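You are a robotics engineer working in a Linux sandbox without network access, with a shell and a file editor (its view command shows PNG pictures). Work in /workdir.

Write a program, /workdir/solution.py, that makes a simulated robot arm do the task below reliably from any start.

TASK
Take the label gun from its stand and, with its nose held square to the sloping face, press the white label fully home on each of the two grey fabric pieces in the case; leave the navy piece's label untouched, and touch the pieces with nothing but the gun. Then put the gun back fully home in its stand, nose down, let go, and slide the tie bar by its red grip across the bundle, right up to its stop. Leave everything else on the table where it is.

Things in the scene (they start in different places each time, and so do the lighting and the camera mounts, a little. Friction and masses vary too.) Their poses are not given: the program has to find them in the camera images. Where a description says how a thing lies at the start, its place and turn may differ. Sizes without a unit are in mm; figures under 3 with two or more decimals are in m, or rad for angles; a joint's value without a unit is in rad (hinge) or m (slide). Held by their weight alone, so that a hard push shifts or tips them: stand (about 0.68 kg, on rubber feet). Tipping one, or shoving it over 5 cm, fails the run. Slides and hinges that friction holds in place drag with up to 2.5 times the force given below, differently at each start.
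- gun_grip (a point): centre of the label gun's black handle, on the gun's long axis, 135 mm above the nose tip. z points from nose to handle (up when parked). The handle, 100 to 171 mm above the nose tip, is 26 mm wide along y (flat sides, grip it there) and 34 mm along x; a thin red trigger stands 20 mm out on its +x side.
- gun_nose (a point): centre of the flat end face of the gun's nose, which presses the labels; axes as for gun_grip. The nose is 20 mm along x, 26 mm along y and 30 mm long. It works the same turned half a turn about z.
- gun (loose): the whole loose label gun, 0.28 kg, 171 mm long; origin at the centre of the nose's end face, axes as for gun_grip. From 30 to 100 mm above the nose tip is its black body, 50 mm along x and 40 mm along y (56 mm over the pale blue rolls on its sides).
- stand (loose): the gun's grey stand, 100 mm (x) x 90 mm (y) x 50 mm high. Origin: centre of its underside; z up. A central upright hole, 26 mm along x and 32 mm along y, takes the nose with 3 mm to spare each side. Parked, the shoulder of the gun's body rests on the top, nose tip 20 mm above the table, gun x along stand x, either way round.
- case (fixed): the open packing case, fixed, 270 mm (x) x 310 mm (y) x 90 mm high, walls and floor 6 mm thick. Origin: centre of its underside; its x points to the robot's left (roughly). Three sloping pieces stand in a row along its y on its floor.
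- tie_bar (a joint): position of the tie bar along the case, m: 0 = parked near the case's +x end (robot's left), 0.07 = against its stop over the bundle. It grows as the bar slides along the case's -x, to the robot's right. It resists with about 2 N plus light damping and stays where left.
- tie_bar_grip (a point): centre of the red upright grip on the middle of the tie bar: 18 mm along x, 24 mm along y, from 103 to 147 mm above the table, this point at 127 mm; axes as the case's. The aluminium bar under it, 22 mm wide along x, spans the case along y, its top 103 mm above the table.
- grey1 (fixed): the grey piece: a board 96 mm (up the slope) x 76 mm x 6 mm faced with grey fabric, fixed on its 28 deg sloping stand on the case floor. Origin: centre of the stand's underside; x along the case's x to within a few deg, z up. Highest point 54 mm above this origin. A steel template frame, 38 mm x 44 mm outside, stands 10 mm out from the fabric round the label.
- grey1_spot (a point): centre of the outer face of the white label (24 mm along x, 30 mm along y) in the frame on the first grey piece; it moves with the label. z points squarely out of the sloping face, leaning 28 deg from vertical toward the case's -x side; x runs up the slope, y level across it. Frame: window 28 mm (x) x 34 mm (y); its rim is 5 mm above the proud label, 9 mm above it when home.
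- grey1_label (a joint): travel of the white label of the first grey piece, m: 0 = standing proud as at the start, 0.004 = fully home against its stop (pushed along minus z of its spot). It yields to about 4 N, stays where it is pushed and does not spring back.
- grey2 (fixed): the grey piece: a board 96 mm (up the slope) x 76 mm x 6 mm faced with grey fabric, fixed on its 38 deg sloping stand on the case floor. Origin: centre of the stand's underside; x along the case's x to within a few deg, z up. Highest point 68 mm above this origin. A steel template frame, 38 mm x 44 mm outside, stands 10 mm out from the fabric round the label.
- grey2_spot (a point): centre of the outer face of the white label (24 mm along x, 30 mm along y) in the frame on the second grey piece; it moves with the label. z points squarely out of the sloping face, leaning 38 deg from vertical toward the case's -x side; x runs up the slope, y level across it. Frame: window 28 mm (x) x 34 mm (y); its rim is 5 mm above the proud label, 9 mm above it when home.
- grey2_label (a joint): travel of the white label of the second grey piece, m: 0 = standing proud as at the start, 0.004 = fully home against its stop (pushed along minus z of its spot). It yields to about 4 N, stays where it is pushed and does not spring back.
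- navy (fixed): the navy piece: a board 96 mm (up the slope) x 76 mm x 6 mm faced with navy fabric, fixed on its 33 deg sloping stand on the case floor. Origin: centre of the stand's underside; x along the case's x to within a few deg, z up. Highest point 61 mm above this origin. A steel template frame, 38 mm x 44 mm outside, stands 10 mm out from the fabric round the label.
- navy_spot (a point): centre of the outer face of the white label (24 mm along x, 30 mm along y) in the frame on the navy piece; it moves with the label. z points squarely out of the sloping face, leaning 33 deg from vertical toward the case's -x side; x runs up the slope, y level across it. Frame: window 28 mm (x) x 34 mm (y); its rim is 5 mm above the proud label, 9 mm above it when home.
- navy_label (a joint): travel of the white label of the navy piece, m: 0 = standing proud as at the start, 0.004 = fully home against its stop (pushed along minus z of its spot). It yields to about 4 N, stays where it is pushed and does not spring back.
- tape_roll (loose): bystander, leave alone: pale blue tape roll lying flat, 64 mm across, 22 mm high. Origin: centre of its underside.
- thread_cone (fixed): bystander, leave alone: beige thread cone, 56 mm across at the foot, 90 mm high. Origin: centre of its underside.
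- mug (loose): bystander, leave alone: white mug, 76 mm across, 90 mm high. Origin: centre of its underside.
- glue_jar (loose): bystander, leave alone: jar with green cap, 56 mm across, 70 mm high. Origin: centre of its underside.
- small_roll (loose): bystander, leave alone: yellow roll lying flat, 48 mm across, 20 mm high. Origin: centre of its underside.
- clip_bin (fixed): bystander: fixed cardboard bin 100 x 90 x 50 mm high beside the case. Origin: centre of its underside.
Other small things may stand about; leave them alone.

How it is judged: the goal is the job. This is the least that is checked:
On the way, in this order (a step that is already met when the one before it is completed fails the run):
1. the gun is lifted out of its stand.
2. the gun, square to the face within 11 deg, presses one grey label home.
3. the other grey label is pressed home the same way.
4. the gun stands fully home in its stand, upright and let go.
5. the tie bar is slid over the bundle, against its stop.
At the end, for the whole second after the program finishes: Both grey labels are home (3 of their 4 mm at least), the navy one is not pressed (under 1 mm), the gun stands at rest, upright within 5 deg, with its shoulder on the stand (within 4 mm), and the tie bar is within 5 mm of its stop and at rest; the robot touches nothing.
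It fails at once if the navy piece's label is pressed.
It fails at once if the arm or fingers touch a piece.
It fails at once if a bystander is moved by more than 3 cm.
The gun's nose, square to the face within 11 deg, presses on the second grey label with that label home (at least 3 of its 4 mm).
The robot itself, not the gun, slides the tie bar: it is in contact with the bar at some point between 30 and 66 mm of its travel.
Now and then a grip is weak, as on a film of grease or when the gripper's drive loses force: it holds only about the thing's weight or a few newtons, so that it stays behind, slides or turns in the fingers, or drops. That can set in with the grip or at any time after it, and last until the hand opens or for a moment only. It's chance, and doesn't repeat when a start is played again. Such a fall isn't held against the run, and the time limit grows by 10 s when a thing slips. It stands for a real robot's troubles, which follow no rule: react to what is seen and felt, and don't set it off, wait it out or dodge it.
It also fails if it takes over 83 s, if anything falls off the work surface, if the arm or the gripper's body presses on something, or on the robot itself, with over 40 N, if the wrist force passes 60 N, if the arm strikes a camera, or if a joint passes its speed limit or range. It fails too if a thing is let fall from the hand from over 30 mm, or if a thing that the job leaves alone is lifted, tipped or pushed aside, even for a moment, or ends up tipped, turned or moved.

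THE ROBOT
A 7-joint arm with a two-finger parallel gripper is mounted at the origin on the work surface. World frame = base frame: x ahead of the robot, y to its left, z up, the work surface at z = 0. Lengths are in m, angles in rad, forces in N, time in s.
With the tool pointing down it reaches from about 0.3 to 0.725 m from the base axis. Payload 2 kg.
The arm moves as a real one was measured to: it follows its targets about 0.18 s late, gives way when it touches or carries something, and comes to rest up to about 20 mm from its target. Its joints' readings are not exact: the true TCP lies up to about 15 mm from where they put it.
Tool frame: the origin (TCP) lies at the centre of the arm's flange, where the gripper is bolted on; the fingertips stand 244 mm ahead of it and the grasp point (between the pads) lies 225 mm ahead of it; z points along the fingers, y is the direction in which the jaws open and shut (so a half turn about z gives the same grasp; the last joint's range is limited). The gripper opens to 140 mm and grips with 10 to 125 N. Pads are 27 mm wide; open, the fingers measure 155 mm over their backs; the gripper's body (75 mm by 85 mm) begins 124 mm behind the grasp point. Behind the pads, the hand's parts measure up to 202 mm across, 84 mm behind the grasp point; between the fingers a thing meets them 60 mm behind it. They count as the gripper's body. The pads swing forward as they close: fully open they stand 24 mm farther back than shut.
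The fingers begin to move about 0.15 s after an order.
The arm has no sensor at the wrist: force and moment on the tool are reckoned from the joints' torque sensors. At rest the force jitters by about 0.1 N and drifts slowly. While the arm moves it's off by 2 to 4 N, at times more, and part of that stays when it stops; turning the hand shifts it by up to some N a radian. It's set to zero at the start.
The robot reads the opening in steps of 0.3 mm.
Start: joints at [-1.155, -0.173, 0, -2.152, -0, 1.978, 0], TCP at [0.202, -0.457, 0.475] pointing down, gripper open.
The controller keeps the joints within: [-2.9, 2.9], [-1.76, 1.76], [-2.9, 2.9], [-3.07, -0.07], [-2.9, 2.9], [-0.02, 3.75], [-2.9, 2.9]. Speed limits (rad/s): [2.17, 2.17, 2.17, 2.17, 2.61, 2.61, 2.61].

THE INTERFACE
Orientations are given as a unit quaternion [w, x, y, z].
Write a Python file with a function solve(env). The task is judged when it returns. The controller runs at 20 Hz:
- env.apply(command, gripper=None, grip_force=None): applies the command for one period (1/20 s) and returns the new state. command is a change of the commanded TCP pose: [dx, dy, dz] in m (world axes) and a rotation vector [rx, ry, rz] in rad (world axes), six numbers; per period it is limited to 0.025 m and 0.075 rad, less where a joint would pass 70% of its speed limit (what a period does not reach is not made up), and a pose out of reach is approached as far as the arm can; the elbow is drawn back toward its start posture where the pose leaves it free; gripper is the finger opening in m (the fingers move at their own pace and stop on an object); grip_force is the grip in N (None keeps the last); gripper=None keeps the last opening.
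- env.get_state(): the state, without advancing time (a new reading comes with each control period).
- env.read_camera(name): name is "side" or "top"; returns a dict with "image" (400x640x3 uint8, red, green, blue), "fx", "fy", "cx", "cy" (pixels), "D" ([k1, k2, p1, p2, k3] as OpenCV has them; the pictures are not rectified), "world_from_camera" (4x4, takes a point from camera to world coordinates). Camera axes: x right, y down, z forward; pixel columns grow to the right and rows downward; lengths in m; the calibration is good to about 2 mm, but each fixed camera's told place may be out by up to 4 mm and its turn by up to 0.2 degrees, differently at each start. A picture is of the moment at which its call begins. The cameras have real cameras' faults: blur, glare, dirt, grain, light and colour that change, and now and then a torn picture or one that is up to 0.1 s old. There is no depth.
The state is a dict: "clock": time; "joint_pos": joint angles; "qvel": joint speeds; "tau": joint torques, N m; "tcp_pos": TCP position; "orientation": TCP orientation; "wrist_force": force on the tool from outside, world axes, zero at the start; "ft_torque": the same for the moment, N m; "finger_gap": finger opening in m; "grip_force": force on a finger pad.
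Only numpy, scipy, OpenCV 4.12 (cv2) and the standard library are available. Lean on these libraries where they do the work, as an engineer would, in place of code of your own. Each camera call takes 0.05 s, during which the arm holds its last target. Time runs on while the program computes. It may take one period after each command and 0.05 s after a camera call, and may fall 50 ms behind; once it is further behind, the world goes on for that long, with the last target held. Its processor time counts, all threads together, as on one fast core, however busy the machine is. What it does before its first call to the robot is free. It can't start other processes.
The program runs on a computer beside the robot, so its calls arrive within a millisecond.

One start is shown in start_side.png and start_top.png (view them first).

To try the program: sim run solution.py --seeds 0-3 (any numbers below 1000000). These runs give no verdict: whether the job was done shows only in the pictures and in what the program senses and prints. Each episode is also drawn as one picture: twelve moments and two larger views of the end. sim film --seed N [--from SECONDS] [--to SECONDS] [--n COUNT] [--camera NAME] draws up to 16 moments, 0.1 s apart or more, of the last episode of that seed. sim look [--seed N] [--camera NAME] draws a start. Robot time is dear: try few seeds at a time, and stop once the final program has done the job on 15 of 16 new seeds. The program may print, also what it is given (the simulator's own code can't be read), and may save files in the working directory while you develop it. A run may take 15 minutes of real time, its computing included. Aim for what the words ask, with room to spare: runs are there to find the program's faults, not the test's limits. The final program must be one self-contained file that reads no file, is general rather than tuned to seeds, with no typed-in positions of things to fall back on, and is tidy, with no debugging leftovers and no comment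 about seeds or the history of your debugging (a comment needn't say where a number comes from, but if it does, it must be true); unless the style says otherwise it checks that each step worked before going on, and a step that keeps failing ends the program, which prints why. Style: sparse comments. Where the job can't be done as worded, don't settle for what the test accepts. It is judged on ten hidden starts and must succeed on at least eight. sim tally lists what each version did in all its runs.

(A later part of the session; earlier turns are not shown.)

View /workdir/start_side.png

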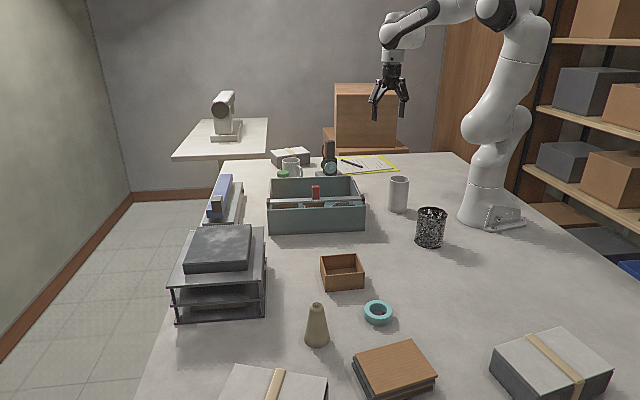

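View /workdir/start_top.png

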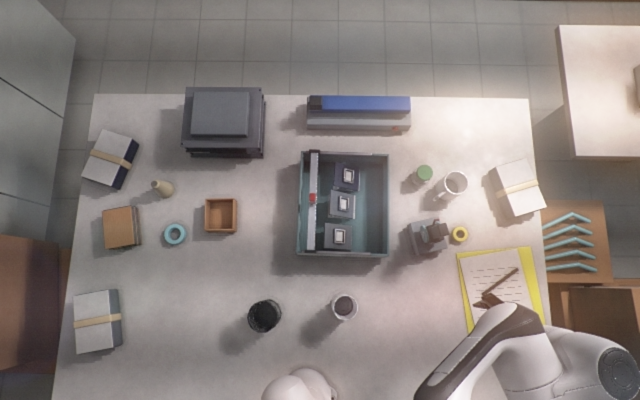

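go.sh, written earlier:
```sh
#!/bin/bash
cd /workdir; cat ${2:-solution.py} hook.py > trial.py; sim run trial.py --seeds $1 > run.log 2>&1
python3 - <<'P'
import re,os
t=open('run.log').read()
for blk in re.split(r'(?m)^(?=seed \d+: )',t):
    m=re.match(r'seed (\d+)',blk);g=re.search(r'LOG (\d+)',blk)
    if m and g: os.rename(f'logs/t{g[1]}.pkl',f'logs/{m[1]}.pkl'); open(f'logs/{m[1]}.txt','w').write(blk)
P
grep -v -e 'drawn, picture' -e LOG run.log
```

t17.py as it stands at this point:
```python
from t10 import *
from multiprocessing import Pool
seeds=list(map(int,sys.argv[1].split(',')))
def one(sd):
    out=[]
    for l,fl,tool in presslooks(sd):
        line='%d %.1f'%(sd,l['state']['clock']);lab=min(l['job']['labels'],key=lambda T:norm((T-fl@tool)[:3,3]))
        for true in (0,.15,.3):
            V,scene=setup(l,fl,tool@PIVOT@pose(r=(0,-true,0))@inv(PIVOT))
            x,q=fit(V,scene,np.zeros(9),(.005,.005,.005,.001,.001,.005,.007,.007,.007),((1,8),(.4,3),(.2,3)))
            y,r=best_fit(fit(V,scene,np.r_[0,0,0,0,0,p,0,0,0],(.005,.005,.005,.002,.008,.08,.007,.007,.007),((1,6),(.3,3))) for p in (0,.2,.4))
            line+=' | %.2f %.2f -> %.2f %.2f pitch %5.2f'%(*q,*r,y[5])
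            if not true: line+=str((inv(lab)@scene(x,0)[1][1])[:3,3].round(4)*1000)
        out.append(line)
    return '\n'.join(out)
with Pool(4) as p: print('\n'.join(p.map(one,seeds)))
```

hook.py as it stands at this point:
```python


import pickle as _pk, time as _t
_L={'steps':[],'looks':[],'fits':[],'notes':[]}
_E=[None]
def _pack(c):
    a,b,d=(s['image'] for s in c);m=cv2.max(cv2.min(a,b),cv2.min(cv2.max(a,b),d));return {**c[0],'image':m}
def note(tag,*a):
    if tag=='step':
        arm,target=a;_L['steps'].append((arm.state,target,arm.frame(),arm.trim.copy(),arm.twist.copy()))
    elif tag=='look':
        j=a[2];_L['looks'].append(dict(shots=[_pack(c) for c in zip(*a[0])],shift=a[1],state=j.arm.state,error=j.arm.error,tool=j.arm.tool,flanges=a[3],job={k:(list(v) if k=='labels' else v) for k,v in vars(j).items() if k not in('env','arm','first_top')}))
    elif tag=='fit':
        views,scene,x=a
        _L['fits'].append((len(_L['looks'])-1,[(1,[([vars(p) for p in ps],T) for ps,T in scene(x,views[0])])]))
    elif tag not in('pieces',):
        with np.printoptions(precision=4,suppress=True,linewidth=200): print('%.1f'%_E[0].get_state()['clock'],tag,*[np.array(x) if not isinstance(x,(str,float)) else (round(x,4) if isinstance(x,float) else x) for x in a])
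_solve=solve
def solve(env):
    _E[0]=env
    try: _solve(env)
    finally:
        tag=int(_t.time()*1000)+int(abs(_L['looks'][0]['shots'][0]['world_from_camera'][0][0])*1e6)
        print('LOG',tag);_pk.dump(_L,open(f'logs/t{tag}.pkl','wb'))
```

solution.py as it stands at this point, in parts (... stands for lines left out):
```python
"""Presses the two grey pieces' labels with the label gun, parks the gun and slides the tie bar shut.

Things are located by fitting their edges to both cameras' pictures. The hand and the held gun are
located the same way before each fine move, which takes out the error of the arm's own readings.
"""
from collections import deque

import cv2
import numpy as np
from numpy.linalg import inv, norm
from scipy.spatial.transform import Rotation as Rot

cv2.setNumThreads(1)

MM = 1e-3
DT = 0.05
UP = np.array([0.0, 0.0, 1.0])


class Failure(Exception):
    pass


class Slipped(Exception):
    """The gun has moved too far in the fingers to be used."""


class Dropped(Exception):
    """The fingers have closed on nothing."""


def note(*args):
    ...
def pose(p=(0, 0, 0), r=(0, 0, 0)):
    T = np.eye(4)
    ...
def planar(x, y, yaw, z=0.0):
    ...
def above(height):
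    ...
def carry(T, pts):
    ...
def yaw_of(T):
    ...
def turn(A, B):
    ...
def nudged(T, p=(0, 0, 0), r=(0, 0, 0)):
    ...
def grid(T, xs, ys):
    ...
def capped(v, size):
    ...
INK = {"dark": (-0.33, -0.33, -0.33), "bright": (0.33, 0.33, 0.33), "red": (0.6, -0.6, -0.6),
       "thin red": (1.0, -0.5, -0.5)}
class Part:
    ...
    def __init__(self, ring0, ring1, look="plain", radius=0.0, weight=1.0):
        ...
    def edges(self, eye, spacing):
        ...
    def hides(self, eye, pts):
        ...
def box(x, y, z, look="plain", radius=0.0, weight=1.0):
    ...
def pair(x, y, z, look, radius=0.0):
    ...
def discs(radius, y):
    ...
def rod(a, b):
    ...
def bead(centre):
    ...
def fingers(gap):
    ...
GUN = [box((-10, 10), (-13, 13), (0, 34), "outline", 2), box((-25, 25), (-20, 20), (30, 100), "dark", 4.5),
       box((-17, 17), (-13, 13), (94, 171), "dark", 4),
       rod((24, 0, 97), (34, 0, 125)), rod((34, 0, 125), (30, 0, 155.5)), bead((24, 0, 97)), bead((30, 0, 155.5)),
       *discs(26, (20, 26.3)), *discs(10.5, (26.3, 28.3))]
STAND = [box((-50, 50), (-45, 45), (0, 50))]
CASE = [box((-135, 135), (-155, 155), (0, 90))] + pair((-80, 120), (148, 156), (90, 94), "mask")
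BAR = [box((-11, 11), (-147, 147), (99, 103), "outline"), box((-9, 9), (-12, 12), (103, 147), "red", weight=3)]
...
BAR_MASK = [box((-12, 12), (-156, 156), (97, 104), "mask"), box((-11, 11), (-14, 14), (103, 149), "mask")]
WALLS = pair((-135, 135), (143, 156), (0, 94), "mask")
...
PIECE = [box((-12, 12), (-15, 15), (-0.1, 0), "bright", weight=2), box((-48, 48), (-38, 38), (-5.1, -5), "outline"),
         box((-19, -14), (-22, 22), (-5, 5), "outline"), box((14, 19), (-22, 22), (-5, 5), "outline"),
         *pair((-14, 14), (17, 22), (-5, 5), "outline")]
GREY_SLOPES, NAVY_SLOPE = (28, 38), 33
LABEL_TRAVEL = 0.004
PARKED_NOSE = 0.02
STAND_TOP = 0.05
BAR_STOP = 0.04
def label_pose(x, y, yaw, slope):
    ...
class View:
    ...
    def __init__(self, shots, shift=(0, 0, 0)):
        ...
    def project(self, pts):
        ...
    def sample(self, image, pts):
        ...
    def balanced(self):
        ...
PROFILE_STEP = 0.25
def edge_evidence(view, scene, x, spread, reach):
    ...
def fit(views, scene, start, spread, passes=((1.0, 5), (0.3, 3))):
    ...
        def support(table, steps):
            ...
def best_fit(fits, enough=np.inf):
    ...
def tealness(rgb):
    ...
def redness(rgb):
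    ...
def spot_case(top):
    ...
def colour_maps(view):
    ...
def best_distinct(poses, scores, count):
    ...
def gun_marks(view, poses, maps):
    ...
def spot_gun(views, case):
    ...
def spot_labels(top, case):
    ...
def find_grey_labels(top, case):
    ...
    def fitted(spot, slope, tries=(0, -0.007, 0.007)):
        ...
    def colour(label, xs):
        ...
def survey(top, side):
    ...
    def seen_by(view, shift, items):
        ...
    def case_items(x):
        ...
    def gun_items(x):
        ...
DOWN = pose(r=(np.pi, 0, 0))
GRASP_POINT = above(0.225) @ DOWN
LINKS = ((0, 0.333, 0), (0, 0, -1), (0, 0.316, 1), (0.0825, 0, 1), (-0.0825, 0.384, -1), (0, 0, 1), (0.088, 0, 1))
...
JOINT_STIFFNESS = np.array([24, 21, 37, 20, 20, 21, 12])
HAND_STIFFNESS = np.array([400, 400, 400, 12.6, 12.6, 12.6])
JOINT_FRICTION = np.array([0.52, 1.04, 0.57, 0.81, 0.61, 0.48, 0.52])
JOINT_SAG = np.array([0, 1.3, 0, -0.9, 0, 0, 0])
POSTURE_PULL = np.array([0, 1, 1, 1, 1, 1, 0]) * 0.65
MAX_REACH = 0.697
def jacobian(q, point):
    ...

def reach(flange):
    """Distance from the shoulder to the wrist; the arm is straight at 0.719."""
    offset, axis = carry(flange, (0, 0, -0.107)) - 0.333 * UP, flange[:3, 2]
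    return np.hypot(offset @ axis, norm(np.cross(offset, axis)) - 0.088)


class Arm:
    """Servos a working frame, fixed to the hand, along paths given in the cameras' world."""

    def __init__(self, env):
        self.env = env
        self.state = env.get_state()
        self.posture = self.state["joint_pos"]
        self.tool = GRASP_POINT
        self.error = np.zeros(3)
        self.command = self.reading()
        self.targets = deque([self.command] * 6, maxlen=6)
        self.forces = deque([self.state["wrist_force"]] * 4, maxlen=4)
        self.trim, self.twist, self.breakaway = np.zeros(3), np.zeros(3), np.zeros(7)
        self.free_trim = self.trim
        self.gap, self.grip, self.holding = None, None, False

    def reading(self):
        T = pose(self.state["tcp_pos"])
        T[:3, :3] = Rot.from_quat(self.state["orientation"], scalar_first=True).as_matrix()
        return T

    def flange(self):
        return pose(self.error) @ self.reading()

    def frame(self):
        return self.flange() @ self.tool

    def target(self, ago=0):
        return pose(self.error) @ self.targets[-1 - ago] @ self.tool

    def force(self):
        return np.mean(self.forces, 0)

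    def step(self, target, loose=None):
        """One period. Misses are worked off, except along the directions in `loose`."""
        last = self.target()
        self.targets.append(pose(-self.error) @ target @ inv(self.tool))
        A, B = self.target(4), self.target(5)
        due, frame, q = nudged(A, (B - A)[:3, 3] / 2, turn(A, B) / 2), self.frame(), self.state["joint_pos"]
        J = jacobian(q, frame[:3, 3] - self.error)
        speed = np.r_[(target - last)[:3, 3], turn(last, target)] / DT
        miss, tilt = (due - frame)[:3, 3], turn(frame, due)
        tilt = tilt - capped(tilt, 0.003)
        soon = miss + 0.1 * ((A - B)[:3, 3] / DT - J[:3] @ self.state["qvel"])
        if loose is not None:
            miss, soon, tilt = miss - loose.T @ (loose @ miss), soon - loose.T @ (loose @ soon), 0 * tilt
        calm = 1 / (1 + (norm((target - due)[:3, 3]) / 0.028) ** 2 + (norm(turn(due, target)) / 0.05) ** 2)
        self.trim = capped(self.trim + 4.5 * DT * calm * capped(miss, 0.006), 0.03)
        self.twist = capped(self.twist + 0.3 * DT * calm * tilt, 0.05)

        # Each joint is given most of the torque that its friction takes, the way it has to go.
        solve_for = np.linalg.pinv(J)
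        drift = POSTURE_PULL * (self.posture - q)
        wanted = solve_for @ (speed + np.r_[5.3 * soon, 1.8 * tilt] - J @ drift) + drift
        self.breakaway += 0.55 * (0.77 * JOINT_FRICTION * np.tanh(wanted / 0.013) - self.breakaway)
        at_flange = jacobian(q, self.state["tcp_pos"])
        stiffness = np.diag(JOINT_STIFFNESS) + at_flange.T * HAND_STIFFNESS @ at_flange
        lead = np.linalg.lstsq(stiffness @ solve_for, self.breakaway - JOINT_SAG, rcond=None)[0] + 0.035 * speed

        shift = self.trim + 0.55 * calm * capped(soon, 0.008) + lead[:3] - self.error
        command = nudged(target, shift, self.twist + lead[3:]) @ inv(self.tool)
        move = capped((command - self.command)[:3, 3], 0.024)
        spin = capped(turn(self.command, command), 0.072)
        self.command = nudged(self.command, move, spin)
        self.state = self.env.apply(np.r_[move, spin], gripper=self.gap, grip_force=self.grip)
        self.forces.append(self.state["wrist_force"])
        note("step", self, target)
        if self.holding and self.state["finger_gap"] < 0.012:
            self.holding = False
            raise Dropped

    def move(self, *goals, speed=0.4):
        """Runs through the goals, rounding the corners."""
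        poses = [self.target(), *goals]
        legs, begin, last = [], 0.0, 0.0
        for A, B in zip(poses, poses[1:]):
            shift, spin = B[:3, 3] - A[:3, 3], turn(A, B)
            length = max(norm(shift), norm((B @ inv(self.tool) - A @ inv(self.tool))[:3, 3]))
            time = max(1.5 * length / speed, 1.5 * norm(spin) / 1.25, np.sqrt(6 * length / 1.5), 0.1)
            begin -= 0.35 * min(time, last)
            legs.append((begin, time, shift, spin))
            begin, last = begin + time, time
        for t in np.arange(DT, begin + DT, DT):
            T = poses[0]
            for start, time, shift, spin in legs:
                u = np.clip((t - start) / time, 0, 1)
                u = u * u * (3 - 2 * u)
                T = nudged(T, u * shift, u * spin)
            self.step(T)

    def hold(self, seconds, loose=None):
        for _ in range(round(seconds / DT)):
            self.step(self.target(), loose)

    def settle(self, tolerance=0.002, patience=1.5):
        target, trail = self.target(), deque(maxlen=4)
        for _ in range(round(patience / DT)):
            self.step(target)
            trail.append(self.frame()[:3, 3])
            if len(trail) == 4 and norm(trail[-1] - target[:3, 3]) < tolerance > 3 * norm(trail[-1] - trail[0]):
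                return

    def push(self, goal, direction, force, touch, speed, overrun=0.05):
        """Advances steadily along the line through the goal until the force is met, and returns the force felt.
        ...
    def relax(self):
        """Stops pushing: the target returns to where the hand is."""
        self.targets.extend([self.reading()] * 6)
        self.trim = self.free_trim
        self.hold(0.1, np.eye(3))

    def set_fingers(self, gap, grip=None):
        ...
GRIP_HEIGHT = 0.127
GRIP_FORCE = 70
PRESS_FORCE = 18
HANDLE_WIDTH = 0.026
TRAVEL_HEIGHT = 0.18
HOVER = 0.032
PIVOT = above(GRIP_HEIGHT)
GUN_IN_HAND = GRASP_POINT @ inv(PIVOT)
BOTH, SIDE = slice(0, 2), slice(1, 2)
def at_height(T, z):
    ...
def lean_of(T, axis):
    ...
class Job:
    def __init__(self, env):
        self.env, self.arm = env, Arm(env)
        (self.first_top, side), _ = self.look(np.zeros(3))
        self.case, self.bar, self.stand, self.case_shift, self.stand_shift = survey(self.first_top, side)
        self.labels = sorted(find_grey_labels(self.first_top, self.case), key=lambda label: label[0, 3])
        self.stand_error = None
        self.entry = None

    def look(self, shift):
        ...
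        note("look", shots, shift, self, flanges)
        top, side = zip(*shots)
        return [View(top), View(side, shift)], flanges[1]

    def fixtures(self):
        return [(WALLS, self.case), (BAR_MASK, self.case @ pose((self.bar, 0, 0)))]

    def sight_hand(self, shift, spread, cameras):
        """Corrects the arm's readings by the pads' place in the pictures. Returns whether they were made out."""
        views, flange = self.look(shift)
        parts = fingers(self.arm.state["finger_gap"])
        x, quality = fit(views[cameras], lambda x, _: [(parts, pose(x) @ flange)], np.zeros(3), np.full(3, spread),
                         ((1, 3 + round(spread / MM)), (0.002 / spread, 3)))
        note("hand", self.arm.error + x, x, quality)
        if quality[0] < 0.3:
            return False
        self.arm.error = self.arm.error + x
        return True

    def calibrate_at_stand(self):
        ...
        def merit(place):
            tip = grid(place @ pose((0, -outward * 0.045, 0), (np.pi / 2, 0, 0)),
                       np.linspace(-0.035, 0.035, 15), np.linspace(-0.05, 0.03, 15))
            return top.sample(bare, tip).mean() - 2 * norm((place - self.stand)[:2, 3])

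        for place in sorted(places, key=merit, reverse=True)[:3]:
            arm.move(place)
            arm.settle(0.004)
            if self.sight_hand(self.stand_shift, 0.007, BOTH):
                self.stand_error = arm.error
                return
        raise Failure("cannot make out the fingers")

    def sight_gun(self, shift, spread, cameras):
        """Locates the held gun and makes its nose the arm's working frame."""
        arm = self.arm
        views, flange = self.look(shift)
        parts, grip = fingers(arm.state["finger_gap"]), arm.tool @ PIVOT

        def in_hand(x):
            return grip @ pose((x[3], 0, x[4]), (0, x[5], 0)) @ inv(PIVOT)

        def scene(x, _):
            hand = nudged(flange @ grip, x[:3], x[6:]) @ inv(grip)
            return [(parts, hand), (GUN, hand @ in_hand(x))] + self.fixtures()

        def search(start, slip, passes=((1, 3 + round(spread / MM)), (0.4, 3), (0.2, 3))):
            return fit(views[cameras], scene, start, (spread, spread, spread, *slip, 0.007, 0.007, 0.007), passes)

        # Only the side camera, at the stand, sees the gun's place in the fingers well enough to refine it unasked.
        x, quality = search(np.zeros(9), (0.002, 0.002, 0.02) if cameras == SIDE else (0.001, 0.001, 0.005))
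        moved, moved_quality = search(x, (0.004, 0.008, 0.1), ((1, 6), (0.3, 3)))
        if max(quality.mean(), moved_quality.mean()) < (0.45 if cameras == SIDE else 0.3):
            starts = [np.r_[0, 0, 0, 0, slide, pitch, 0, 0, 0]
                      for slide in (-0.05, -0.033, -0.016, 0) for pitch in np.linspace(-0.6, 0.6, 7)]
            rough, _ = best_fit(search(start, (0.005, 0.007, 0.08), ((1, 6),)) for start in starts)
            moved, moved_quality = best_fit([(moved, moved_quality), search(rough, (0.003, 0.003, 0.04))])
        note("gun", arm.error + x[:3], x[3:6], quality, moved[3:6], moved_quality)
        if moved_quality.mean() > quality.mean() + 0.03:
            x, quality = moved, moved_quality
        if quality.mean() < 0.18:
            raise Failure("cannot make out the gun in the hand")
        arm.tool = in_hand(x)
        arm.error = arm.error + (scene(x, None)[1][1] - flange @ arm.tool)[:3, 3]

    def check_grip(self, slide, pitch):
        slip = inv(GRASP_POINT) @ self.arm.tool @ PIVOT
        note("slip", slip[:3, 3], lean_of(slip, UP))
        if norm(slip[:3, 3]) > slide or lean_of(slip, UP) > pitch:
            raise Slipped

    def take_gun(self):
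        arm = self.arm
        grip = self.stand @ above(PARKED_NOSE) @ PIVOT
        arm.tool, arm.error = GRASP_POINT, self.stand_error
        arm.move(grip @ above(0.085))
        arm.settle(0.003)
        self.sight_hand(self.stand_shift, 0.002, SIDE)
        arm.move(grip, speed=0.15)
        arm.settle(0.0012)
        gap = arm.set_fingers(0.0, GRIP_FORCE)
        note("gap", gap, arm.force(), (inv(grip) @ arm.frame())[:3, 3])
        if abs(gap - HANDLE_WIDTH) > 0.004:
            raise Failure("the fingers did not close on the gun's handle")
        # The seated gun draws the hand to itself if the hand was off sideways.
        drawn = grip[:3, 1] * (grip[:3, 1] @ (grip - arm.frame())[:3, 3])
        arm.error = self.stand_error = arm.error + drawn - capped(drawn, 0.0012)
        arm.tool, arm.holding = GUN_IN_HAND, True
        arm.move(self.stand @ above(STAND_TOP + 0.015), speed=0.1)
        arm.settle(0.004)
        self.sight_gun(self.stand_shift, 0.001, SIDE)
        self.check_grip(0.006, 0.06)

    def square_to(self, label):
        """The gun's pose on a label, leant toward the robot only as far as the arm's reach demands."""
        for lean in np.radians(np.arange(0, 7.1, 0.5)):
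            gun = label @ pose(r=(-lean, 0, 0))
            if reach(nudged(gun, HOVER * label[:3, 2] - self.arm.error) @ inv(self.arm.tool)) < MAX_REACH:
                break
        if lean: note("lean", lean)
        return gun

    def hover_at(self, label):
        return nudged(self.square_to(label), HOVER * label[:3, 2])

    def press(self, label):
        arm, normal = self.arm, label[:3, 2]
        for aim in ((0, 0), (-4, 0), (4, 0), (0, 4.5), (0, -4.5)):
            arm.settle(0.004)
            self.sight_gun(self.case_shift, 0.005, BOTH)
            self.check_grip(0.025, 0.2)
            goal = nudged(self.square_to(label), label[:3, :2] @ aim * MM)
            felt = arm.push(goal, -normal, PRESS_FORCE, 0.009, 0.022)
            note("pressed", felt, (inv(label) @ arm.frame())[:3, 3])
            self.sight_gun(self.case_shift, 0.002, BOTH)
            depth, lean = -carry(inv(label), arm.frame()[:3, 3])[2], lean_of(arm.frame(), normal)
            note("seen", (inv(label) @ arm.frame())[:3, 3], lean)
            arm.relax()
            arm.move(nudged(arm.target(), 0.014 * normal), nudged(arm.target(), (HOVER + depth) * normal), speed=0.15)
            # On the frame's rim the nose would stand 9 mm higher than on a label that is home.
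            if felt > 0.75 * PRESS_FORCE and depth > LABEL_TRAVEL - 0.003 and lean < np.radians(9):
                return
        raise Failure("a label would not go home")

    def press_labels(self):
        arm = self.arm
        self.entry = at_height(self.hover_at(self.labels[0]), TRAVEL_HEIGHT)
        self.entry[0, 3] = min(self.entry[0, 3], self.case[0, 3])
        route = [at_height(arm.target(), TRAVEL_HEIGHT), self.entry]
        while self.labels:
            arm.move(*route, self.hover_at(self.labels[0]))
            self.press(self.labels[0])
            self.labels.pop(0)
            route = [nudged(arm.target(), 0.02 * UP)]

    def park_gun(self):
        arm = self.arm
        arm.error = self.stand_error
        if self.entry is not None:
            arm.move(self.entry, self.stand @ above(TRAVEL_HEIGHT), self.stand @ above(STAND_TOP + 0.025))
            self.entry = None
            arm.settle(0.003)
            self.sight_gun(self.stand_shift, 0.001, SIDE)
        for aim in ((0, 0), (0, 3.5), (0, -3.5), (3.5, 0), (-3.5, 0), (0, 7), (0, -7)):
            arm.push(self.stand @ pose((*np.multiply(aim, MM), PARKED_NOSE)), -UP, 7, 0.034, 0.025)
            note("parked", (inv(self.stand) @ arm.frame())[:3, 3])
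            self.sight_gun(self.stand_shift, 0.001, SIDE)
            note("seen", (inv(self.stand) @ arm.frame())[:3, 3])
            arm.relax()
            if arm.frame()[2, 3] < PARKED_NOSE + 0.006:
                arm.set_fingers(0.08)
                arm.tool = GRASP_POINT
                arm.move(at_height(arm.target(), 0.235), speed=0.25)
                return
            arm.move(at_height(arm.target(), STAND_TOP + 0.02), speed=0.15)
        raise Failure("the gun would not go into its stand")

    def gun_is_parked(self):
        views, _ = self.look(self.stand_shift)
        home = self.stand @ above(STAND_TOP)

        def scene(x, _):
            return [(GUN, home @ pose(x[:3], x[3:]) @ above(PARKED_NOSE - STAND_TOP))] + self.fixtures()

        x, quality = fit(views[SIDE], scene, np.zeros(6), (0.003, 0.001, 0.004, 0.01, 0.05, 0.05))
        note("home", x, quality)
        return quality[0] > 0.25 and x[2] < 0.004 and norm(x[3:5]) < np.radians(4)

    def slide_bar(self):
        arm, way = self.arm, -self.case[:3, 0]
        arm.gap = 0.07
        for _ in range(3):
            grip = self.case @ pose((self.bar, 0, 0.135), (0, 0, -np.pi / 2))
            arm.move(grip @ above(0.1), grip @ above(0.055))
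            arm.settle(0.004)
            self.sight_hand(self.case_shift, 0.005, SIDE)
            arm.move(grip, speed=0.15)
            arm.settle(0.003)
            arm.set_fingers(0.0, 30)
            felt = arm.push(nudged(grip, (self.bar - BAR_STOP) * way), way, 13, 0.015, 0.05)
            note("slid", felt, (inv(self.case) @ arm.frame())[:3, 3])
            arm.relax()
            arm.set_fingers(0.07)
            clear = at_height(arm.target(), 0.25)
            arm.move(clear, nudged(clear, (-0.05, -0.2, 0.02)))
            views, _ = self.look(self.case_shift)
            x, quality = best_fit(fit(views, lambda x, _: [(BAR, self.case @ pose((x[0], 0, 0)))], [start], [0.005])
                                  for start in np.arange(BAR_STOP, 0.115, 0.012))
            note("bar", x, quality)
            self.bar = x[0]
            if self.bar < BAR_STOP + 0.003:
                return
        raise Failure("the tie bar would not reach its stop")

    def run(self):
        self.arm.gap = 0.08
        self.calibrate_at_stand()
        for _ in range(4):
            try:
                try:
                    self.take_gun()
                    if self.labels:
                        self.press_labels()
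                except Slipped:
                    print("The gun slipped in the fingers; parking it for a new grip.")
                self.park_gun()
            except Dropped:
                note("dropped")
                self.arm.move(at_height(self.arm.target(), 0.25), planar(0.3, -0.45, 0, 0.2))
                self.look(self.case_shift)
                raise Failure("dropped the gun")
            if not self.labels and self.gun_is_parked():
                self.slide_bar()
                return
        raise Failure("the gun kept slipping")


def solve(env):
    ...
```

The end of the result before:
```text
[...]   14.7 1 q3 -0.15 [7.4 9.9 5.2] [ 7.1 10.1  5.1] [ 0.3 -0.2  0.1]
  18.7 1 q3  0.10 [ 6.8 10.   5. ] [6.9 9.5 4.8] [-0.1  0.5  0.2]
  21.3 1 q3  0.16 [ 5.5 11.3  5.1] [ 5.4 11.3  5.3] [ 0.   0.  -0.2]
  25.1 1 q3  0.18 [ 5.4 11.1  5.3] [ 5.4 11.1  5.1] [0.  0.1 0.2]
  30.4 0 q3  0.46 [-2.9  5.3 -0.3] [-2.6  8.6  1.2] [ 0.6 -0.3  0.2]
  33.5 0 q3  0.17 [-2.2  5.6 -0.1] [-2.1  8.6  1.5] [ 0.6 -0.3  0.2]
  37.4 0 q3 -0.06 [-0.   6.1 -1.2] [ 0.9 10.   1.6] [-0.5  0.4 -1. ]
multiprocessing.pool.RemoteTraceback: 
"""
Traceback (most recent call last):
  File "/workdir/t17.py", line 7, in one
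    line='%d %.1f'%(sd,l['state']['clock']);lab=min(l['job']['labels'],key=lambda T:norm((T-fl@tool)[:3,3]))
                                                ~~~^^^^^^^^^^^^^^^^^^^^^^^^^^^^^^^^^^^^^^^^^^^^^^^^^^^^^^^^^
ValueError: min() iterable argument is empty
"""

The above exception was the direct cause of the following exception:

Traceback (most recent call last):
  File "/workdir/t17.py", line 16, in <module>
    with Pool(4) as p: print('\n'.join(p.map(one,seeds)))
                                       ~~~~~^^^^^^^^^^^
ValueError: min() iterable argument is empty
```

```bash
cd /workdir; sed -i "s/lab=min(l\['job'\]\['labels'\],key/lab=min(l['job']['labels'] or [np.eye(4)],key/" t17.py; export OMP_NUM_THREADS=1 OPENBLAS_NUM_THREADS=1; python3 t17.py 0,6,9,37
```

```text
0 13.8 | 0.34 0.55 -> 0.35 0.52 pitch -0.05[ 3.4 -8.9 32.9] | 0.36 0.56 -> 0.35 0.57 pitch  0.05 | 0.25 0.54 -> 0.36 0.56 pitch  0.25
0 17.4 | 0.39 0.51 -> 0.39 0.51 pitch -0.02[-0.2  0.4 -4.7] | 0.35 0.52 -> 0.40 0.52 pitch  0.08 | 0.22 0.49 -> 0.39 0.52 pitch  0.23
0 20.1 | 0.33 0.50 -> 0.34 0.50 pitch -0.03[ 2.6  1.6 32.1] | 0.29 0.51 -> 0.34 0.51 pitch  0.09 | 0.18 0.48 -> 0.34 0.51 pitch  0.26
0 23.7 | 0.35 0.58 -> 0.36 0.57 pitch -0.04[-0.3  0.2 -5.5] | 0.36 0.55 -> 0.36 0.57 pitch  0.06 | 0.24 0.53 -> 0.36 0.57 pitch  0.26
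6 12.0 | 0.36 0.50 -> 0.36 0.50 pitch -0.01[-1.3 -1.4 36. ] | 0.28 0.38 -> 0.35 0.50 pitch  0.15 | 0.23 0.34 -> 0.36 0.50 pitch  0.29
6 15.7 | 0.38 0.52 -> 0.39 0.51 pitch  0.02[-1.3 -0.  -4. ] | 0.33 0.46 -> 0.39 0.52 pitch  0.17 | 0.25 0.37 -> 0.39 0.52 pitch  0.32
6 18.6 | 0.28 0.53 -> 0.30 0.54 pitch -0.01[ 3.3  2.2 32.5] | 0.19 0.49 -> 0.29 0.54 pitch  0.14 | 0.10 0.45 -> 0.29 0.54 pitch  0.29
6 22.2 | 0.37 0.61 -> 0.38 0.64 pitch -0.01[-0.3 -0.4 -5.5] | 0.28 0.59 -> 0.37 0.63 pitch  0.14 | 0.12 0.56 -> 0.38 0.63 pitch  0.29
9 11.2 | 0.33 0.46 -> 0.33 0.46 pitch -0.01[ 2.9 -1.3 35.4] | 0.28 0.44 -> 0.33 0.47 pitch  0.13 | 0.22 0.35 -> 0.34 0.47 pitch  0.28
9 14.9 | 0.35 0.42 -> 0.38 0.43 pitch -0.06[-1.1 -0.9 -4.6] | 0.29 0.39 -> 0.38 0.43 pitch  0.09 | 0.21 0.27 -> 0.38 0.43 pitch  0.24
9 17.8 | 0.31 0.46 -> 0.31 0.46 pitch -0.01[ 2.2  0.4 32. ] | 0.25 0.41 -> 0.31 0.46 pitch  0.13 | 0.08 0.35 -> 0.32 0.46 pitch  0.28
9 21.4 | 0.29 0.44 -> 0.31 0.43 pitch -0.04[-1.5 -0.7 -5. ] | 0.26 0.41 -> 0.32 0.44 pitch  0.09 | 0.15 0.29 -> 0.31 0.45 pitch  0.26
37 14.7 | 0.33 0.62 -> 0.35 0.61 pitch -0.06[600.5  -7.6  80.4] | 0.28 0.57 -> 0.37 0.59 pitch  0.08 | 0.09 0.45 -> 0.37 0.59 pitch  0.23
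37 18.7 | 0.28 0.53 -> 0.32 0.53 pitch -0.05[585.9   8.8  43.5] | 0.28 0.51 -> 0.31 0.53 pitch  0.10 | 0.20 0.46 -> 0.30 0.55 pitch  0.24
37 21.3 | 0.32 0.55 -> 0.32 0.55 pitch  0.00[685.    1.3  71.7] | 0.30 0.50 -> 0.33 0.54 pitch  0.11 | 0.13 0.45 -> 0.33 0.54 pitch  0.26
37 25.1 | 0.30 0.65 -> 0.35 0.66 pitch -0.08[682.7  17.2  37.7] | 0.30 0.64 -> 0.35 0.66 pitch  0.07 | 0.13 0.59 -> 0.36 0.67 pitch  0.22
```

```bash
cd /workdir; python3 - <<'E'
s=open('solution.py').read()
a=s.index('class Arm:');b=s.index('    def move(self, *goals')
s=s[:a]+'''class Arm:
    """Servos a working frame, fixed to the hand, along paths given in the cameras' world.

    A Kalman filter learns from the sightings how the readings are off: seven joint angles and a shift.
    """

    def __init__(self, env):
        self.env = env
        self.state = env.get_state()
        self.posture = self.state["joint_pos"]
        self.offsets, self.doubt = np.zeros(10), np.diag([0.008] * 7 + [0.003] * 3) ** 2
        self.tool = GRASP_POINT
        self.command = self.reading()
        self.targets = deque([self.frame()] * 6, maxlen=6)
        self.forces = deque([self.state["wrist_force"]] * 4, maxlen=4)
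        self.trim, self.twist, self.breakaway = np.zeros(3), np.zeros(3), np.zeros(7)
        self.free_trim = self.trim
        self.gap, self.grip, self.holding = None, None, False

    def reading(self):
        T = pose(self.state["tcp_pos"])
        T[:3, :3] = Rot.from_quat(self.state["orientation"], scalar_first=True).as_matrix()
        return T

    def sensitivity(self, point):
        return np.c_[jacobian(self.state["joint_pos"], point), np.eye(6, 3)]

    def flange(self):
        error = self.sensitivity(self.state["tcp_pos"]) @ self.offsets
        return nudged(self.reading(), error[:3], error[3:])

    def frame(self):
        return self.flange() @ self.tool

    def target(self):
        return self.targets[-1]

    def force(self):
        return np.mean(self.forces, 0)

    def rebase(self, old_frame):
        """Carries the targets along with a redefined frame, so that the arm stays put."""
        change = inv(old_frame) @ self.frame()
        self.targets.extend([T @ change for T in self.targets])

    def use_tool(self, tool):
        old, self.tool = self.frame(), tool
        self.rebase(old)

    def learn(self, point, miss, axes):
        """A point on the hand was seen off by `miss`, as far as the rows of `axes` tell."""
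        old, H = self.frame(), axes @ self.sensitivity(point)[:3]
        self.doubt[7:, 7:] += np.eye(3) * 0.0006 ** 2
        gain = self.doubt @ H.T @ inv(H @ self.doubt @ H.T + np.eye(len(H)) * 0.0006 ** 2)
        self.offsets = self.offsets + gain @ axes @ miss
        self.doubt -= gain @ H @ self.doubt
        self.rebase(old)

    def step(self, target, loose=None):
        """One period. Misses are worked off, except along the directions in `loose`."""
        self.targets.append(target)
        older, old, last = self.targets[0], self.targets[1], self.targets[-2]
        due = nudged(old, (older - old)[:3, 3] / 2, turn(old, older) / 2)
        flange, q = self.flange(), self.state["joint_pos"]
        frame = flange @ self.tool
        J = jacobian(q, frame[:3, 3])
        speed = np.r_[(target - last)[:3, 3], turn(last, target)] / DT
        miss, tilt = (due - frame)[:3, 3], turn(frame, due)
        tilt = tilt - capped(tilt, 0.003)
        soon = miss + 0.1 * ((old - older)[:3, 3] / DT - J[:3] @ self.state["qvel"])
        if loose is not None:
            miss, soon, tilt = miss - loose.T @ loose @ miss, soon - loose.T @ loose @ soon, 0 * tilt
        calm = 1 / (1 + (norm((target - due)[:3, 3]) / 0.028) ** 2 + (norm(turn(due, target)) / 0.05) ** 2)
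        self.trim = capped(self.trim + 4.5 * DT * calm * capped(miss, 0.006), 0.03)
        self.twist = capped(self.twist + 0.3 * DT * calm * tilt, 0.05)

        # Each joint is given most of the torque that its friction takes, the way it has to go.
        to_joints = np.linalg.pinv(J)
        drift = POSTURE_PULL * (self.posture - q)
        wanted = to_joints @ (speed + np.r_[5.3 * soon, 1.8 * tilt] - J @ drift) + drift
        self.breakaway += 0.55 * (0.77 * JOINT_FRICTION * np.tanh(wanted / 0.013) - self.breakaway)
        at_flange = jacobian(q, flange[:3, 3])
        stiffness = np.diag(JOINT_STIFFNESS) + at_flange.T * HAND_STIFFNESS @ at_flange
        lead = np.linalg.lstsq(stiffness @ to_joints, self.breakaway - JOINT_SAG)[0] + 0.035 * speed

        command = nudged(target, self.trim + 0.55 * calm * capped(soon, 0.008) + lead[:3], self.twist + lead[3:])
        command = self.reading() @ inv(flange) @ command @ inv(self.tool)
        move = capped((command - self.command)[:3, 3], 0.024)
        spin = capped(turn(self.command, command), 0.072)
        self.command = nudged(self.command, move, spin)
        self.state = self.env.apply(np.r_[move, spin], gripper=self.gap, grip_force=self.grip)
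        self.forces.append(self.state["wrist_force"])
        note("step", self, target)
        if self.holding and self.state["finger_gap"] < 0.012:
            self.holding = False
            raise Dropped

'''+s[b:]
s=s.replace("self.targets.extend([self.reading()] * 6)","self.targets.extend([self.frame()] * 6)")
s=s.replace('''        self.stand_error = None
''','''        self.aims = cycle(((0, 0), (-4, 0), (4, 0), (0, 0), (0, 4.5), (0, -4.5)))
''').replace("from collections import deque\n","from collections import deque\nfrom itertools import cycle\n")
s=s.replace('''        note("hand", self.arm.error + x, x, quality)
''','''        note("hand", x, quality)
''').replace('''        self.arm.error = self.arm.error + x
        return True
''','''        self.learn(views[cameras], carry(flange, GRASP_POINT[:3, 3]), x)
        return True
''').replace('''                self.stand_error = arm.error
''','')
s=s.replace('''    def sight_hand(''','''    def learn(self, views, point, miss):
        across = np.linalg.svd([point - views[0].eye])[2][1:]
        self.arm.learn(point, miss, across if len(views) == 1 else np.eye(3))

    def sight_hand(''')
a=s.index('    def sight_gun(');b=s.index('    def check_grip')
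s=s[:a]+'''    def sight_gun(self, shift, spread, cameras):
        """Locates the held gun and makes its nose the arm's working frame."""
        arm = self.arm
        views, flange = self.look(shift)
        views, parts, grip = views[cameras], fingers(arm.state["finger_gap"]), arm.tool @ PIVOT

        def in_hand(x):
            return grip @ pose((x[3], 0, x[4]), (0, x[5], 0)) @ inv(PIVOT)

        def scene(x, _):
            hand = nudged(flange @ grip, x[:3], x[6:]) @ inv(grip)
            return [(parts, hand), (GUN, hand @ in_hand(x))] + self.fixtures()

        def search(slip, slip_spread, passes=((1, 3 + round(spread / MM)), (0.4, 3), (0.2, 3))):
            return fit(views, scene, np.r_[0, 0, 0, slip, 0, 0, 0], np.r_[[spread] * 3, slip_spread, [0.005] * 3], passes)

        # At the stand the side camera sees the gun's place in the fingers face on. Over the case only
        # a large slip can be told from noise.
        face_on = cameras == SIDE
        x, quality = search((0, 0, 0), (0.002, 0.002, 0.02) if face_on else (0.0003, 0.0003, 0.002))
        slips = [(0, 0, 0)] if face_on else [(0, 0, 0), (0, 0, 0.2), (0, -0.012, 0)]
        if quality.mean() < (0.42 if face_on else 0.3):
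            seated = carry(inv(grip), GRASP_POINT[:3, 3])[2]
            slips = [(0, seated + slide, pitch)
                     for slide in (-0.048, -0.03, -0.012, 0.004) for pitch in np.linspace(-0.6, 0.6, 7)]
        rough, _ = best_fit(search(slip, (0.004, 0.007, 0.08), ((1, 6), (0.3, 3))[:1 + (len(slips) < 4)]) for slip in slips)
        moved, moved_quality = search(rough[3:6], (0.002, 0.003, 0.04))
        note("gun", x[:3], x[3:6], quality, moved[3:6], moved_quality, len(slips))
        gain = moved_quality.mean() - quality.mean()
        if gain > 0.02 and (face_on or abs(moved[5]) > 0.12 or gain > 0.05):
            x, quality = moved, moved_quality
        if quality.mean() < 0.2:
            raise Failure("cannot make out the gun in the hand")
        middle = (0, 0, 0.07)
        expected = carry(flange @ in_hand(x), middle)
        arm.use_tool(in_hand(x))
        self.learn(views, expected, carry(scene(x, None)[1][1], middle) - expected)

'''+s[b:]
s=s.replace("        arm.tool, arm.error = GRASP_POINT, self.stand_error\n","")
a=s.index("        # The seated gun draws");b=s.index("        arm.settle(0.004)\n        self.sight_gun(self.stand_shift")
s=s[:a]+'''        arm.use_tool(GUN_IN_HAND)
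        arm.holding = True
        arm.move(at_height(arm.frame(), STAND_TOP + 0.015), speed=0.1)
'''+s[b:]
s=s.replace("HOVER * label[:3, 2] - self.arm.error)","HOVER * label[:3, 2])").replace("@ inv(self.arm.tool)) < MAX_REACH","@ inv(self.arm.tool)) < MAX_REACH")
a=s.index("    def press(self, label)");b=s.index("    def press_labels")
s=s[:a]+'''    def press(self, label):
        arm, normal = self.arm, label[:3, 2]
        for retry in range(3):
            arm.settle(0.004)
            self.sight_gun(self.case_shift, 0.004, BOTH)
            self.check_grip(0.025, 0.12)
            aim = label[:3, :2] @ next(self.aims) * MM if retry else 0
            felt = arm.push(nudged(self.square_to(label), aim), -normal, PRESS_FORCE, 0.009, 0.022)
            note("pressed", felt, (inv(label) @ arm.frame())[:3, 3])
            self.sight_gun(self.case_shift, 0.002, BOTH)
            depth, lean = -carry(inv(label), arm.frame()[:3, 3])[2], lean_of(arm.frame(), normal)
            note("seen", (inv(label) @ arm.frame())[:3, 3], lean)
            arm.relax()
            arm.move(nudged(arm.target(), 0.014 * normal), nudged(arm.target(), (HOVER + depth) * normal), speed=0.15)
            # On the frame's rim the nose would stand 9 mm higher than on a label that is home.
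            if felt > 0.75 * PRESS_FORCE and depth > LABEL_TRAVEL - 0.003 and lean < np.radians(9):
                return
        raise Regrip("a label would not go home")

'''+s[b:]
s=s.replace("cycle(((0, 0), (-4, 0), (4, 0), (0, 0), (0, 4.5), (0, -4.5)))","cycle(((-4, 0), (4, 0), (0, 4.5), (0, -4.5)))")
s=s.replace('''class Slipped(Exception):
    """The gun has moved too far in the fingers to be used."""''','''class Regrip(Exception):
    """The gun must be parked and gripped anew."""''').replace("raise Slipped",'raise Regrip("the gun slipped in the fingers")')
s=s.replace('''                except Slipped:
                    print("The gun slipped in the fingers; parking it for a new grip.")''','''                except Regrip as reason:
                    print("Taking a new grip:", reason)''')
a=s.index("    def park_gun");b=s.index("    def gun_is_parked")
s=s[:a]+'''    def park_gun(self):
        arm, hover = self.arm, self.stand @ above(STAND_TOP + 0.025)
        if self.entry is not None:
            arm.move(self.entry, self.stand @ above(TRAVEL_HEIGHT), hover)
            self.entry = None
            for _ in range(3):
                arm.settle(0.003)
                self.sight_gun(self.stand_shift, 0.0015, SIDE)
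                if norm((arm.frame() - hover)[:3, 3]) < 0.008 and lean_of(arm.frame(), UP) < 0.05:
                    break
                arm.move(hover, speed=0.15)
        aims = [(0, 0), (0, 3.5), (0, -3.5), (3.5, 0), (-3.5, 0), (0, 7), (0, -7)]
        while arm.frame()[2, 3] > PARKED_NOSE + 0.005:
            if not aims:
                raise Failure("the gun would not go into its stand")
            arm.push(self.stand @ pose((*np.multiply(aims.pop(0), MM), PARKED_NOSE)), -UP, 7, 0.034, 0.025, 0.025)
            note("parked", (inv(self.stand) @ arm.frame())[:3, 3])
            self.sight_gun(self.stand_shift, 0.001, SIDE)
            note("seen", (inv(self.stand) @ arm.frame())[:3, 3])
            arm.relax()
            if arm.frame()[2, 3] > PARKED_NOSE + 0.005:
                arm.move(at_height(arm.target(), STAND_TOP + 0.02), speed=0.15)
        arm.set_fingers(0.08)
        arm.use_tool(GRASP_POINT)
        arm.move(at_height(arm.target(), 0.235), speed=0.25)

'''+s[b:]
s=s.replace("self.sight_hand(self.case_shift, 0.005, SIDE)","self.sight_hand(self.case_shift, 0.003, SIDE)")
open('solution.py','w').write(s)
h=open('hook.py').read().replace("error=j.arm.error","offsets=j.arm.offsets,error=(j.arm.flange()-j.arm.reading())[:3,3]")
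open('hook.py','w').write(h)
E
time ./go.sh 17,24,29,65 | cut -c1-170
```

```text
seed 17: ran (43.45 s, 1.25 s of it while the program computed)
  peaks (forces smoothed over 0.04 s; joint_speed as a share of its limit): {'wrist_N': 19.7, 'joint_speed': 0.62}
  printed:
    0.5 survey [ 0.5883 -0.0969  1.5264  0.1034 -0.0052  0.0038 -0.0044] [0.4703 0.5307] [ 0.4818 -0.3786  0.0651 -0.0006  0.0003  0.0002] [0.3774 0.5026]
    3.0 hand [0.0034 0.0103 0.0012] [0.5517 0.4291]
    5.0 hand [-0.0019  0.0002  0.0001] [0.5269]
    6.6 gap 0.0251 [-0.628  -0.8337 -0.2596] [-0.0006 -0.0002  0.001 ]
    7.8 gun [ 0.0007 -0.0001 -0.0002] [-0.0005 -0.0009  0.0012] [0.5704] [-0.0003 -0.0009  0.    ] [0.5752] 1
    7.8 slip [-0.0005 -0.     -0.0009] 0.0012
    11.8 gun [0.0021 0.0005 0.0004] [ 0.  0. -0.] [0.4058 0.447 ] [0.0008 0.0007 0.0045] [0.3976 0.4546] 3
    11.8 slip [-0.0005 -0.     -0.0009] 0.0012
    15.2 pressed 18.1653 [-0.     -0.0003 -0.0055]
    15.7 gun [-0.0006  0.0003 -0.0005] [ 0.     -0.      0.0001] [0.379  0.4978] [-0.0023 -0.0008 -0.049 ] [0.4202 0.5042] 3
    15.7 seen [-0.0001 -0.0002 -0.0059] 0.0053
    16.3 lean 0.0698
    18.8 gun [-0.0005  0.001   0.0007] [-0.     -0.     -0.0001] [0.3598 0.4875] [-0.0006  0.0005 -0.0198] [0.3705 0.4805] 3
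    18.8 slip [-0.0005 -0.     -0.001 ] 0.0011
    18.8 lean 0.0698
    22.6 pressed 19.1493 [-0.0001  0.0001 -0.005 ]
    23.0 gun [-0.0005 -0.0009  0.0008] [-0.      0.     -0.0003] [0.2837 0.5606] [-0.0011  0.0004 -0.0537] [0.2912 0.5611] 3
    23.0 seen [-0.0002  0.     -0.0042] 0.0942
    27.4 gun [ 0.0006 -0.0001 -0.0002] [-0.0012 -0.0002  0.0052] [0.5516] [-0.0011 -0.0008  0.0068] [0.5444] 1
    30.5 parked [ 0.0001 -0.0005  0.0199]
    30.8 gun [-0.0001 -0.0002 -0.    ] [ 0.     -0.0001 -0.0005] [0.5638] [ 0.0001 -0.0003 -0.0014] [0.5624] 1
    30.8 seen [ 0.0002 -0.0005  0.0199]
    32.3 home [ 0.001  -0.0002 -0.0002 -0.0004 -0.0001 -0.0011] [0.5816]
    35.3 hand [-0.0015  0.0002 -0.0007] [0.8604]
    39.8 slid 15.71 [0.0367 0.0003 0.136 ]
    42.1 bar [0.04] [0.6079 0.7114]
seed 24: ran (45.59 s, 1.29 s of it while the program computed)
  peaks (forces smoothed over 0.04 s; joint_speed as a share of its limit): {'wrist_N': 19.81, 'joint_speed': 0.7}
  printed:
    0.5 survey [ 0.5338  0.0068  1.5727  0.0976 -0.0048  0.0074 -0.003 ] [0.4088 0.4461] [ 0.5159  0.3644 -0.253   0.0003  0.0012  0.0015] [0.3671 0.704 ]
    5.3 hand [-0.0101  0.0125 -0.0021] [0.6215 0.3517]
    6.9 hand [ 0.0007 -0.0013  0.0006] [0.4799]
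    8.7 gap 0.0251 [-0.5605 -1.1409 -0.6226] [ 0.0003 -0.0008  0.0004]
    9.9 gun [ 0.0017 -0.0007 -0.0004] [-0.0019 -0.0016 -0.0012] [0.6482] [-0.0018 -0.0021  0.0013] [0.6425] 1
    9.9 slip [-0.0019 -0.     -0.0016] 0.0012
    14.5 gun [0.0002 0.0051 0.0042] [ 0.0001  0.     -0.0002] [0.2517 0.4967] [ 0.0027  0.001  -0.0311] [0.2667 0.4978] 3
    14.5 slip [-0.0017 -0.     -0.0016] 0.0014
    17.9 pressed 17.9186 [-0.      0.     -0.0055]
    18.3 gun [-0.0009 -0.0007  0.0007] [ 0.0001 -0.0001 -0.    ] [0.3415 0.5072] [ 0.     -0.0009 -0.0378] [0.3755 0.5066] 3
    18.3 seen [-0.0001  0.0005 -0.005 ] 0.012
    21.4 gun [-0.0003  0.0001  0.0005] [ 0.     -0.      0.0002] [0.3008 0.4873] [0.0014 0.     0.0161] [0.3058 0.4878] 3
    21.4 slip [-0.0016 -0.     -0.0017] 0.0013
    25.1 pressed 19.9003 [ 0.0001 -0.0002 -0.0051]
    25.6 gun [-0.0003 -0.0007  0.0002] [0.0001 0.     0.0002] [0.2723 0.4929] [-0.0006 -0.0006 -0.0469] [0.302  0.4998] 3
    25.6 seen [-0.0002 -0.0002 -0.0047] 0.0149
    31.0 gun [ 0.0009 -0.001  -0.0006] [-0.001  -0.0012 -0.0027] [0.6969] [-0.0011 -0.002  -0.0035] [0.6963] 1
    33.8 parked [0.0003 0.0001 0.0197]
    34.1 gun [ 0.0001 -0.0003 -0.0002] [ 0.     -0.0006 -0.0044] [0.6735] [-0.0001 -0.001  -0.0043] [0.6716] 1
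    34.1 seen [0.001  0.     0.0191]
    35.6 home [ 0.0007 -0.0005 -0.002   0.0001 -0.0078  0.0337] [0.7008]
    38.0 hand [-0.0014  0.0004 -0.0013] [0.6438]
    42.0 slid 15.7057 [ 0.0371 -0.0013  0.1363]
    44.3 bar [0.0389] [0.7055 0.5815]
seed 29: ran (45.08 s, 1.27 s of it while the program computed)
  peaks (forces smoothed over 0.04 s; joint_speed as a share of its limit): {'wrist_N': 19.16, 'joint_speed': 0.72}
  printed:
    0.5 survey [ 0.5286 -0.0085  1.4931  0.1012  0.0017  0.0028  0.0041] [0.481  0.5535] [ 0.4387  0.3038 -0.065   0.     -0.0004 -0.0002] [0.4008 0.68  ]
    4.9 hand [-0.0079  0.0051 -0.0006] [0.5675 0.8366]
    6.9 hand [ 0.001  -0.0018  0.0003] [0.8894]
    8.6 gap 0.0251 [-3.5698  1.7342 -2.2092] [-0.0002 -0.0004  0.0004]
    9.8 gun [ 0.      0.0002 -0.    ] [ 0.0008 -0.0001 -0.007 ] [0.7333] [ 0.0009 -0.0001 -0.0072] [0.7311] 1
    9.8 slip [ 0.0008 -0.     -0.0001] 0.007
    14.7 gun [0.0043 0.0022 0.0011] [ 0.0001 -0.     -0.0006] [0.2642 0.5375] [ 0.0024 -0.0009 -0.0409] [0.3026 0.5373] 3
    14.7 slip [ 0.0009 -0.     -0.0001] 0.0076
    18.1 pressed 18.4317 [ 0.0002 -0.     -0.0045]
    18.5 gun [-0.0003  0.0001  0.0002] [0.     0.     0.0002] [0.315  0.5741] [-0.0006  0.0004 -0.0479] [0.3415 0.571 ] 3
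    18.5 seen [ 0.0003 -0.0001 -0.0044] 0.0255
    21.3 gun [-0.001   0.0003  0.0005] [-0.      0.      0.0002] [0.2775 0.5679] [0.0019 0.0004 0.0264] [0.2995 0.5685] 3
    21.3 slip [ 0.0009 -0.     -0.0001] 0.0072
    24.7 pressed 19.0679 [ 0.      0.0003 -0.0045]
    25.2 gun [-0.0002 -0.0007 -0.0003] [ 0.      0.     -0.0007] [0.27   0.6382] [-0.002  -0.0005 -0.0682] [0.3114 0.6272] 3
    25.2 seen [-0.0002  0.0003 -0.0045] 0.0097
    30.2 gun [-0.0007  0.0001 -0.    ] [ 0.0001 -0.0001  0.0016] [0.7508] [ 0.0001 -0.0001  0.0018] [0.7475] 1
    33.0 parked [0.0003 0.0001 0.0207]
    33.3 gun [-0.0002 -0.0001 -0.0001] [-0.     -0.0002 -0.0018] [0.6921] [-0.0001 -0.0005 -0.0033] [0.6977] 1
    33.3 seen [0.0004 0.0001 0.0206]
    34.8 home [ 0.0009  0.0002  0.0003 -0.0039 -0.0012 -0.0161] [0.69]
    37.3 hand [-0.0001 -0.0008 -0.0004] [0.7817]
    41.4 slid 13.7418 [ 0.0376 -0.0002  0.1358]
    43.7 bar [0.0393] [0.7071 0.7535]
seed 65: ran (43.84 s, 1.34 s of it while the program computed)
  peaks (forces smoothed over 0.04 s; joint_speed as a share of its limit): {'wrist_N': 18.9, 'joint_speed': 0.55}
  printed:
    0.5 survey [0.5281 0.0325 1.4758 0.1036 0.0058 0.0046 0.0009] [0.4326 0.6715] [ 0.5487 -0.2778 -0.2682 -0.0004  0.0001  0.0011] [0.3525 0.5788]
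    3.4 hand [0.0075 0.0096 0.0037] [0.4715 0.8764]
    5.1 hand [-0.0003  0.0004 -0.0012] [0.9341]
    6.9 gap 0.0254 [ 1.528  -0.5748 -0.2056] [-0.0006 -0.0005  0.0008]
    8.1 gun [ 0.0017 -0.0004  0.0001] [-0.0007  0.0002 -0.0094] [0.649] [-0.0005  0.0003 -0.0116] [0.6512] 1
    8.1 slip [-0.0007 -0.      0.0002] 0.0094
    12.6 gun [0.0019 0.0025 0.0022] [ 0. -0.  0.] [0.3051 0.5941] [ 0.0033 -0.0012  0.013 ] [0.3186 0.581 ] 3
    12.6 slip [-0.0006 -0.      0.0002] 0.0094
    15.9 pressed 20.7775 [ 0.0001 -0.0007 -0.0065]
    16.3 gun [-0.0007 -0.0008 -0.0003] [ 0.     -0.      0.0005] [0.2418 0.6052] [ 0.0028 -0.0007  0.0359] [0.2609 0.5909] 3
    16.3 seen [-0.0006 -0.0006 -0.0064] 0.0058
    19.4 gun [-0.      0.0007 -0.0009] [ 0.0001 -0.     -0.0001] [0.268  0.5878] [ 0.0023 -0.0005  0.0068] [0.287  0.5872] 3
    19.4 slip [-0.0005 -0.      0.0001] 0.0089
    22.8 pressed 18.8015 [-0.0003 -0.0003 -0.0071]
    23.3 gun [-0.0002 -0.0014 -0.0006] [ 0.0001  0.     -0.0004] [0.2728 0.6404] [ 0.0013  0.0008 -0.0075] [0.2885 0.6453] 3
    23.3 seen [-0.0011 -0.0003 -0.007 ] 0.0018
    28.1 gun [ 0.0001 -0.0005  0.0003] [0.0006 0.0005 0.007 ] [0.63] [0.0004 0.0008 0.0081] [0.6277] 1
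    31.2 parked [ 0.0006 -0.0002  0.0209]
    31.5 gun [ 0.0007 -0.0002 -0.    ] [-0.0009 -0.0004  0.0094] [0.642] [-0.0008 -0.0005  0.0093] [0.6368] 1
    31.5 seen [-0.001  -0.0002  0.0205]
    33.0 home [-0.0002 -0.0002  0.0001 -0.0005  0.0091  0.0028] [0.5712]
    36.0 hand [-0.0022 -0.0001 -0.0009] [0.567]
    40.2 slid 16.3288 [ 0.0362 -0.001   0.136 ]
    42.5 bar [0.0367] [0.6437 0.574 ]
4 run

real	1m21.668s
user	0m0.072s
sys	0m0.016s
```

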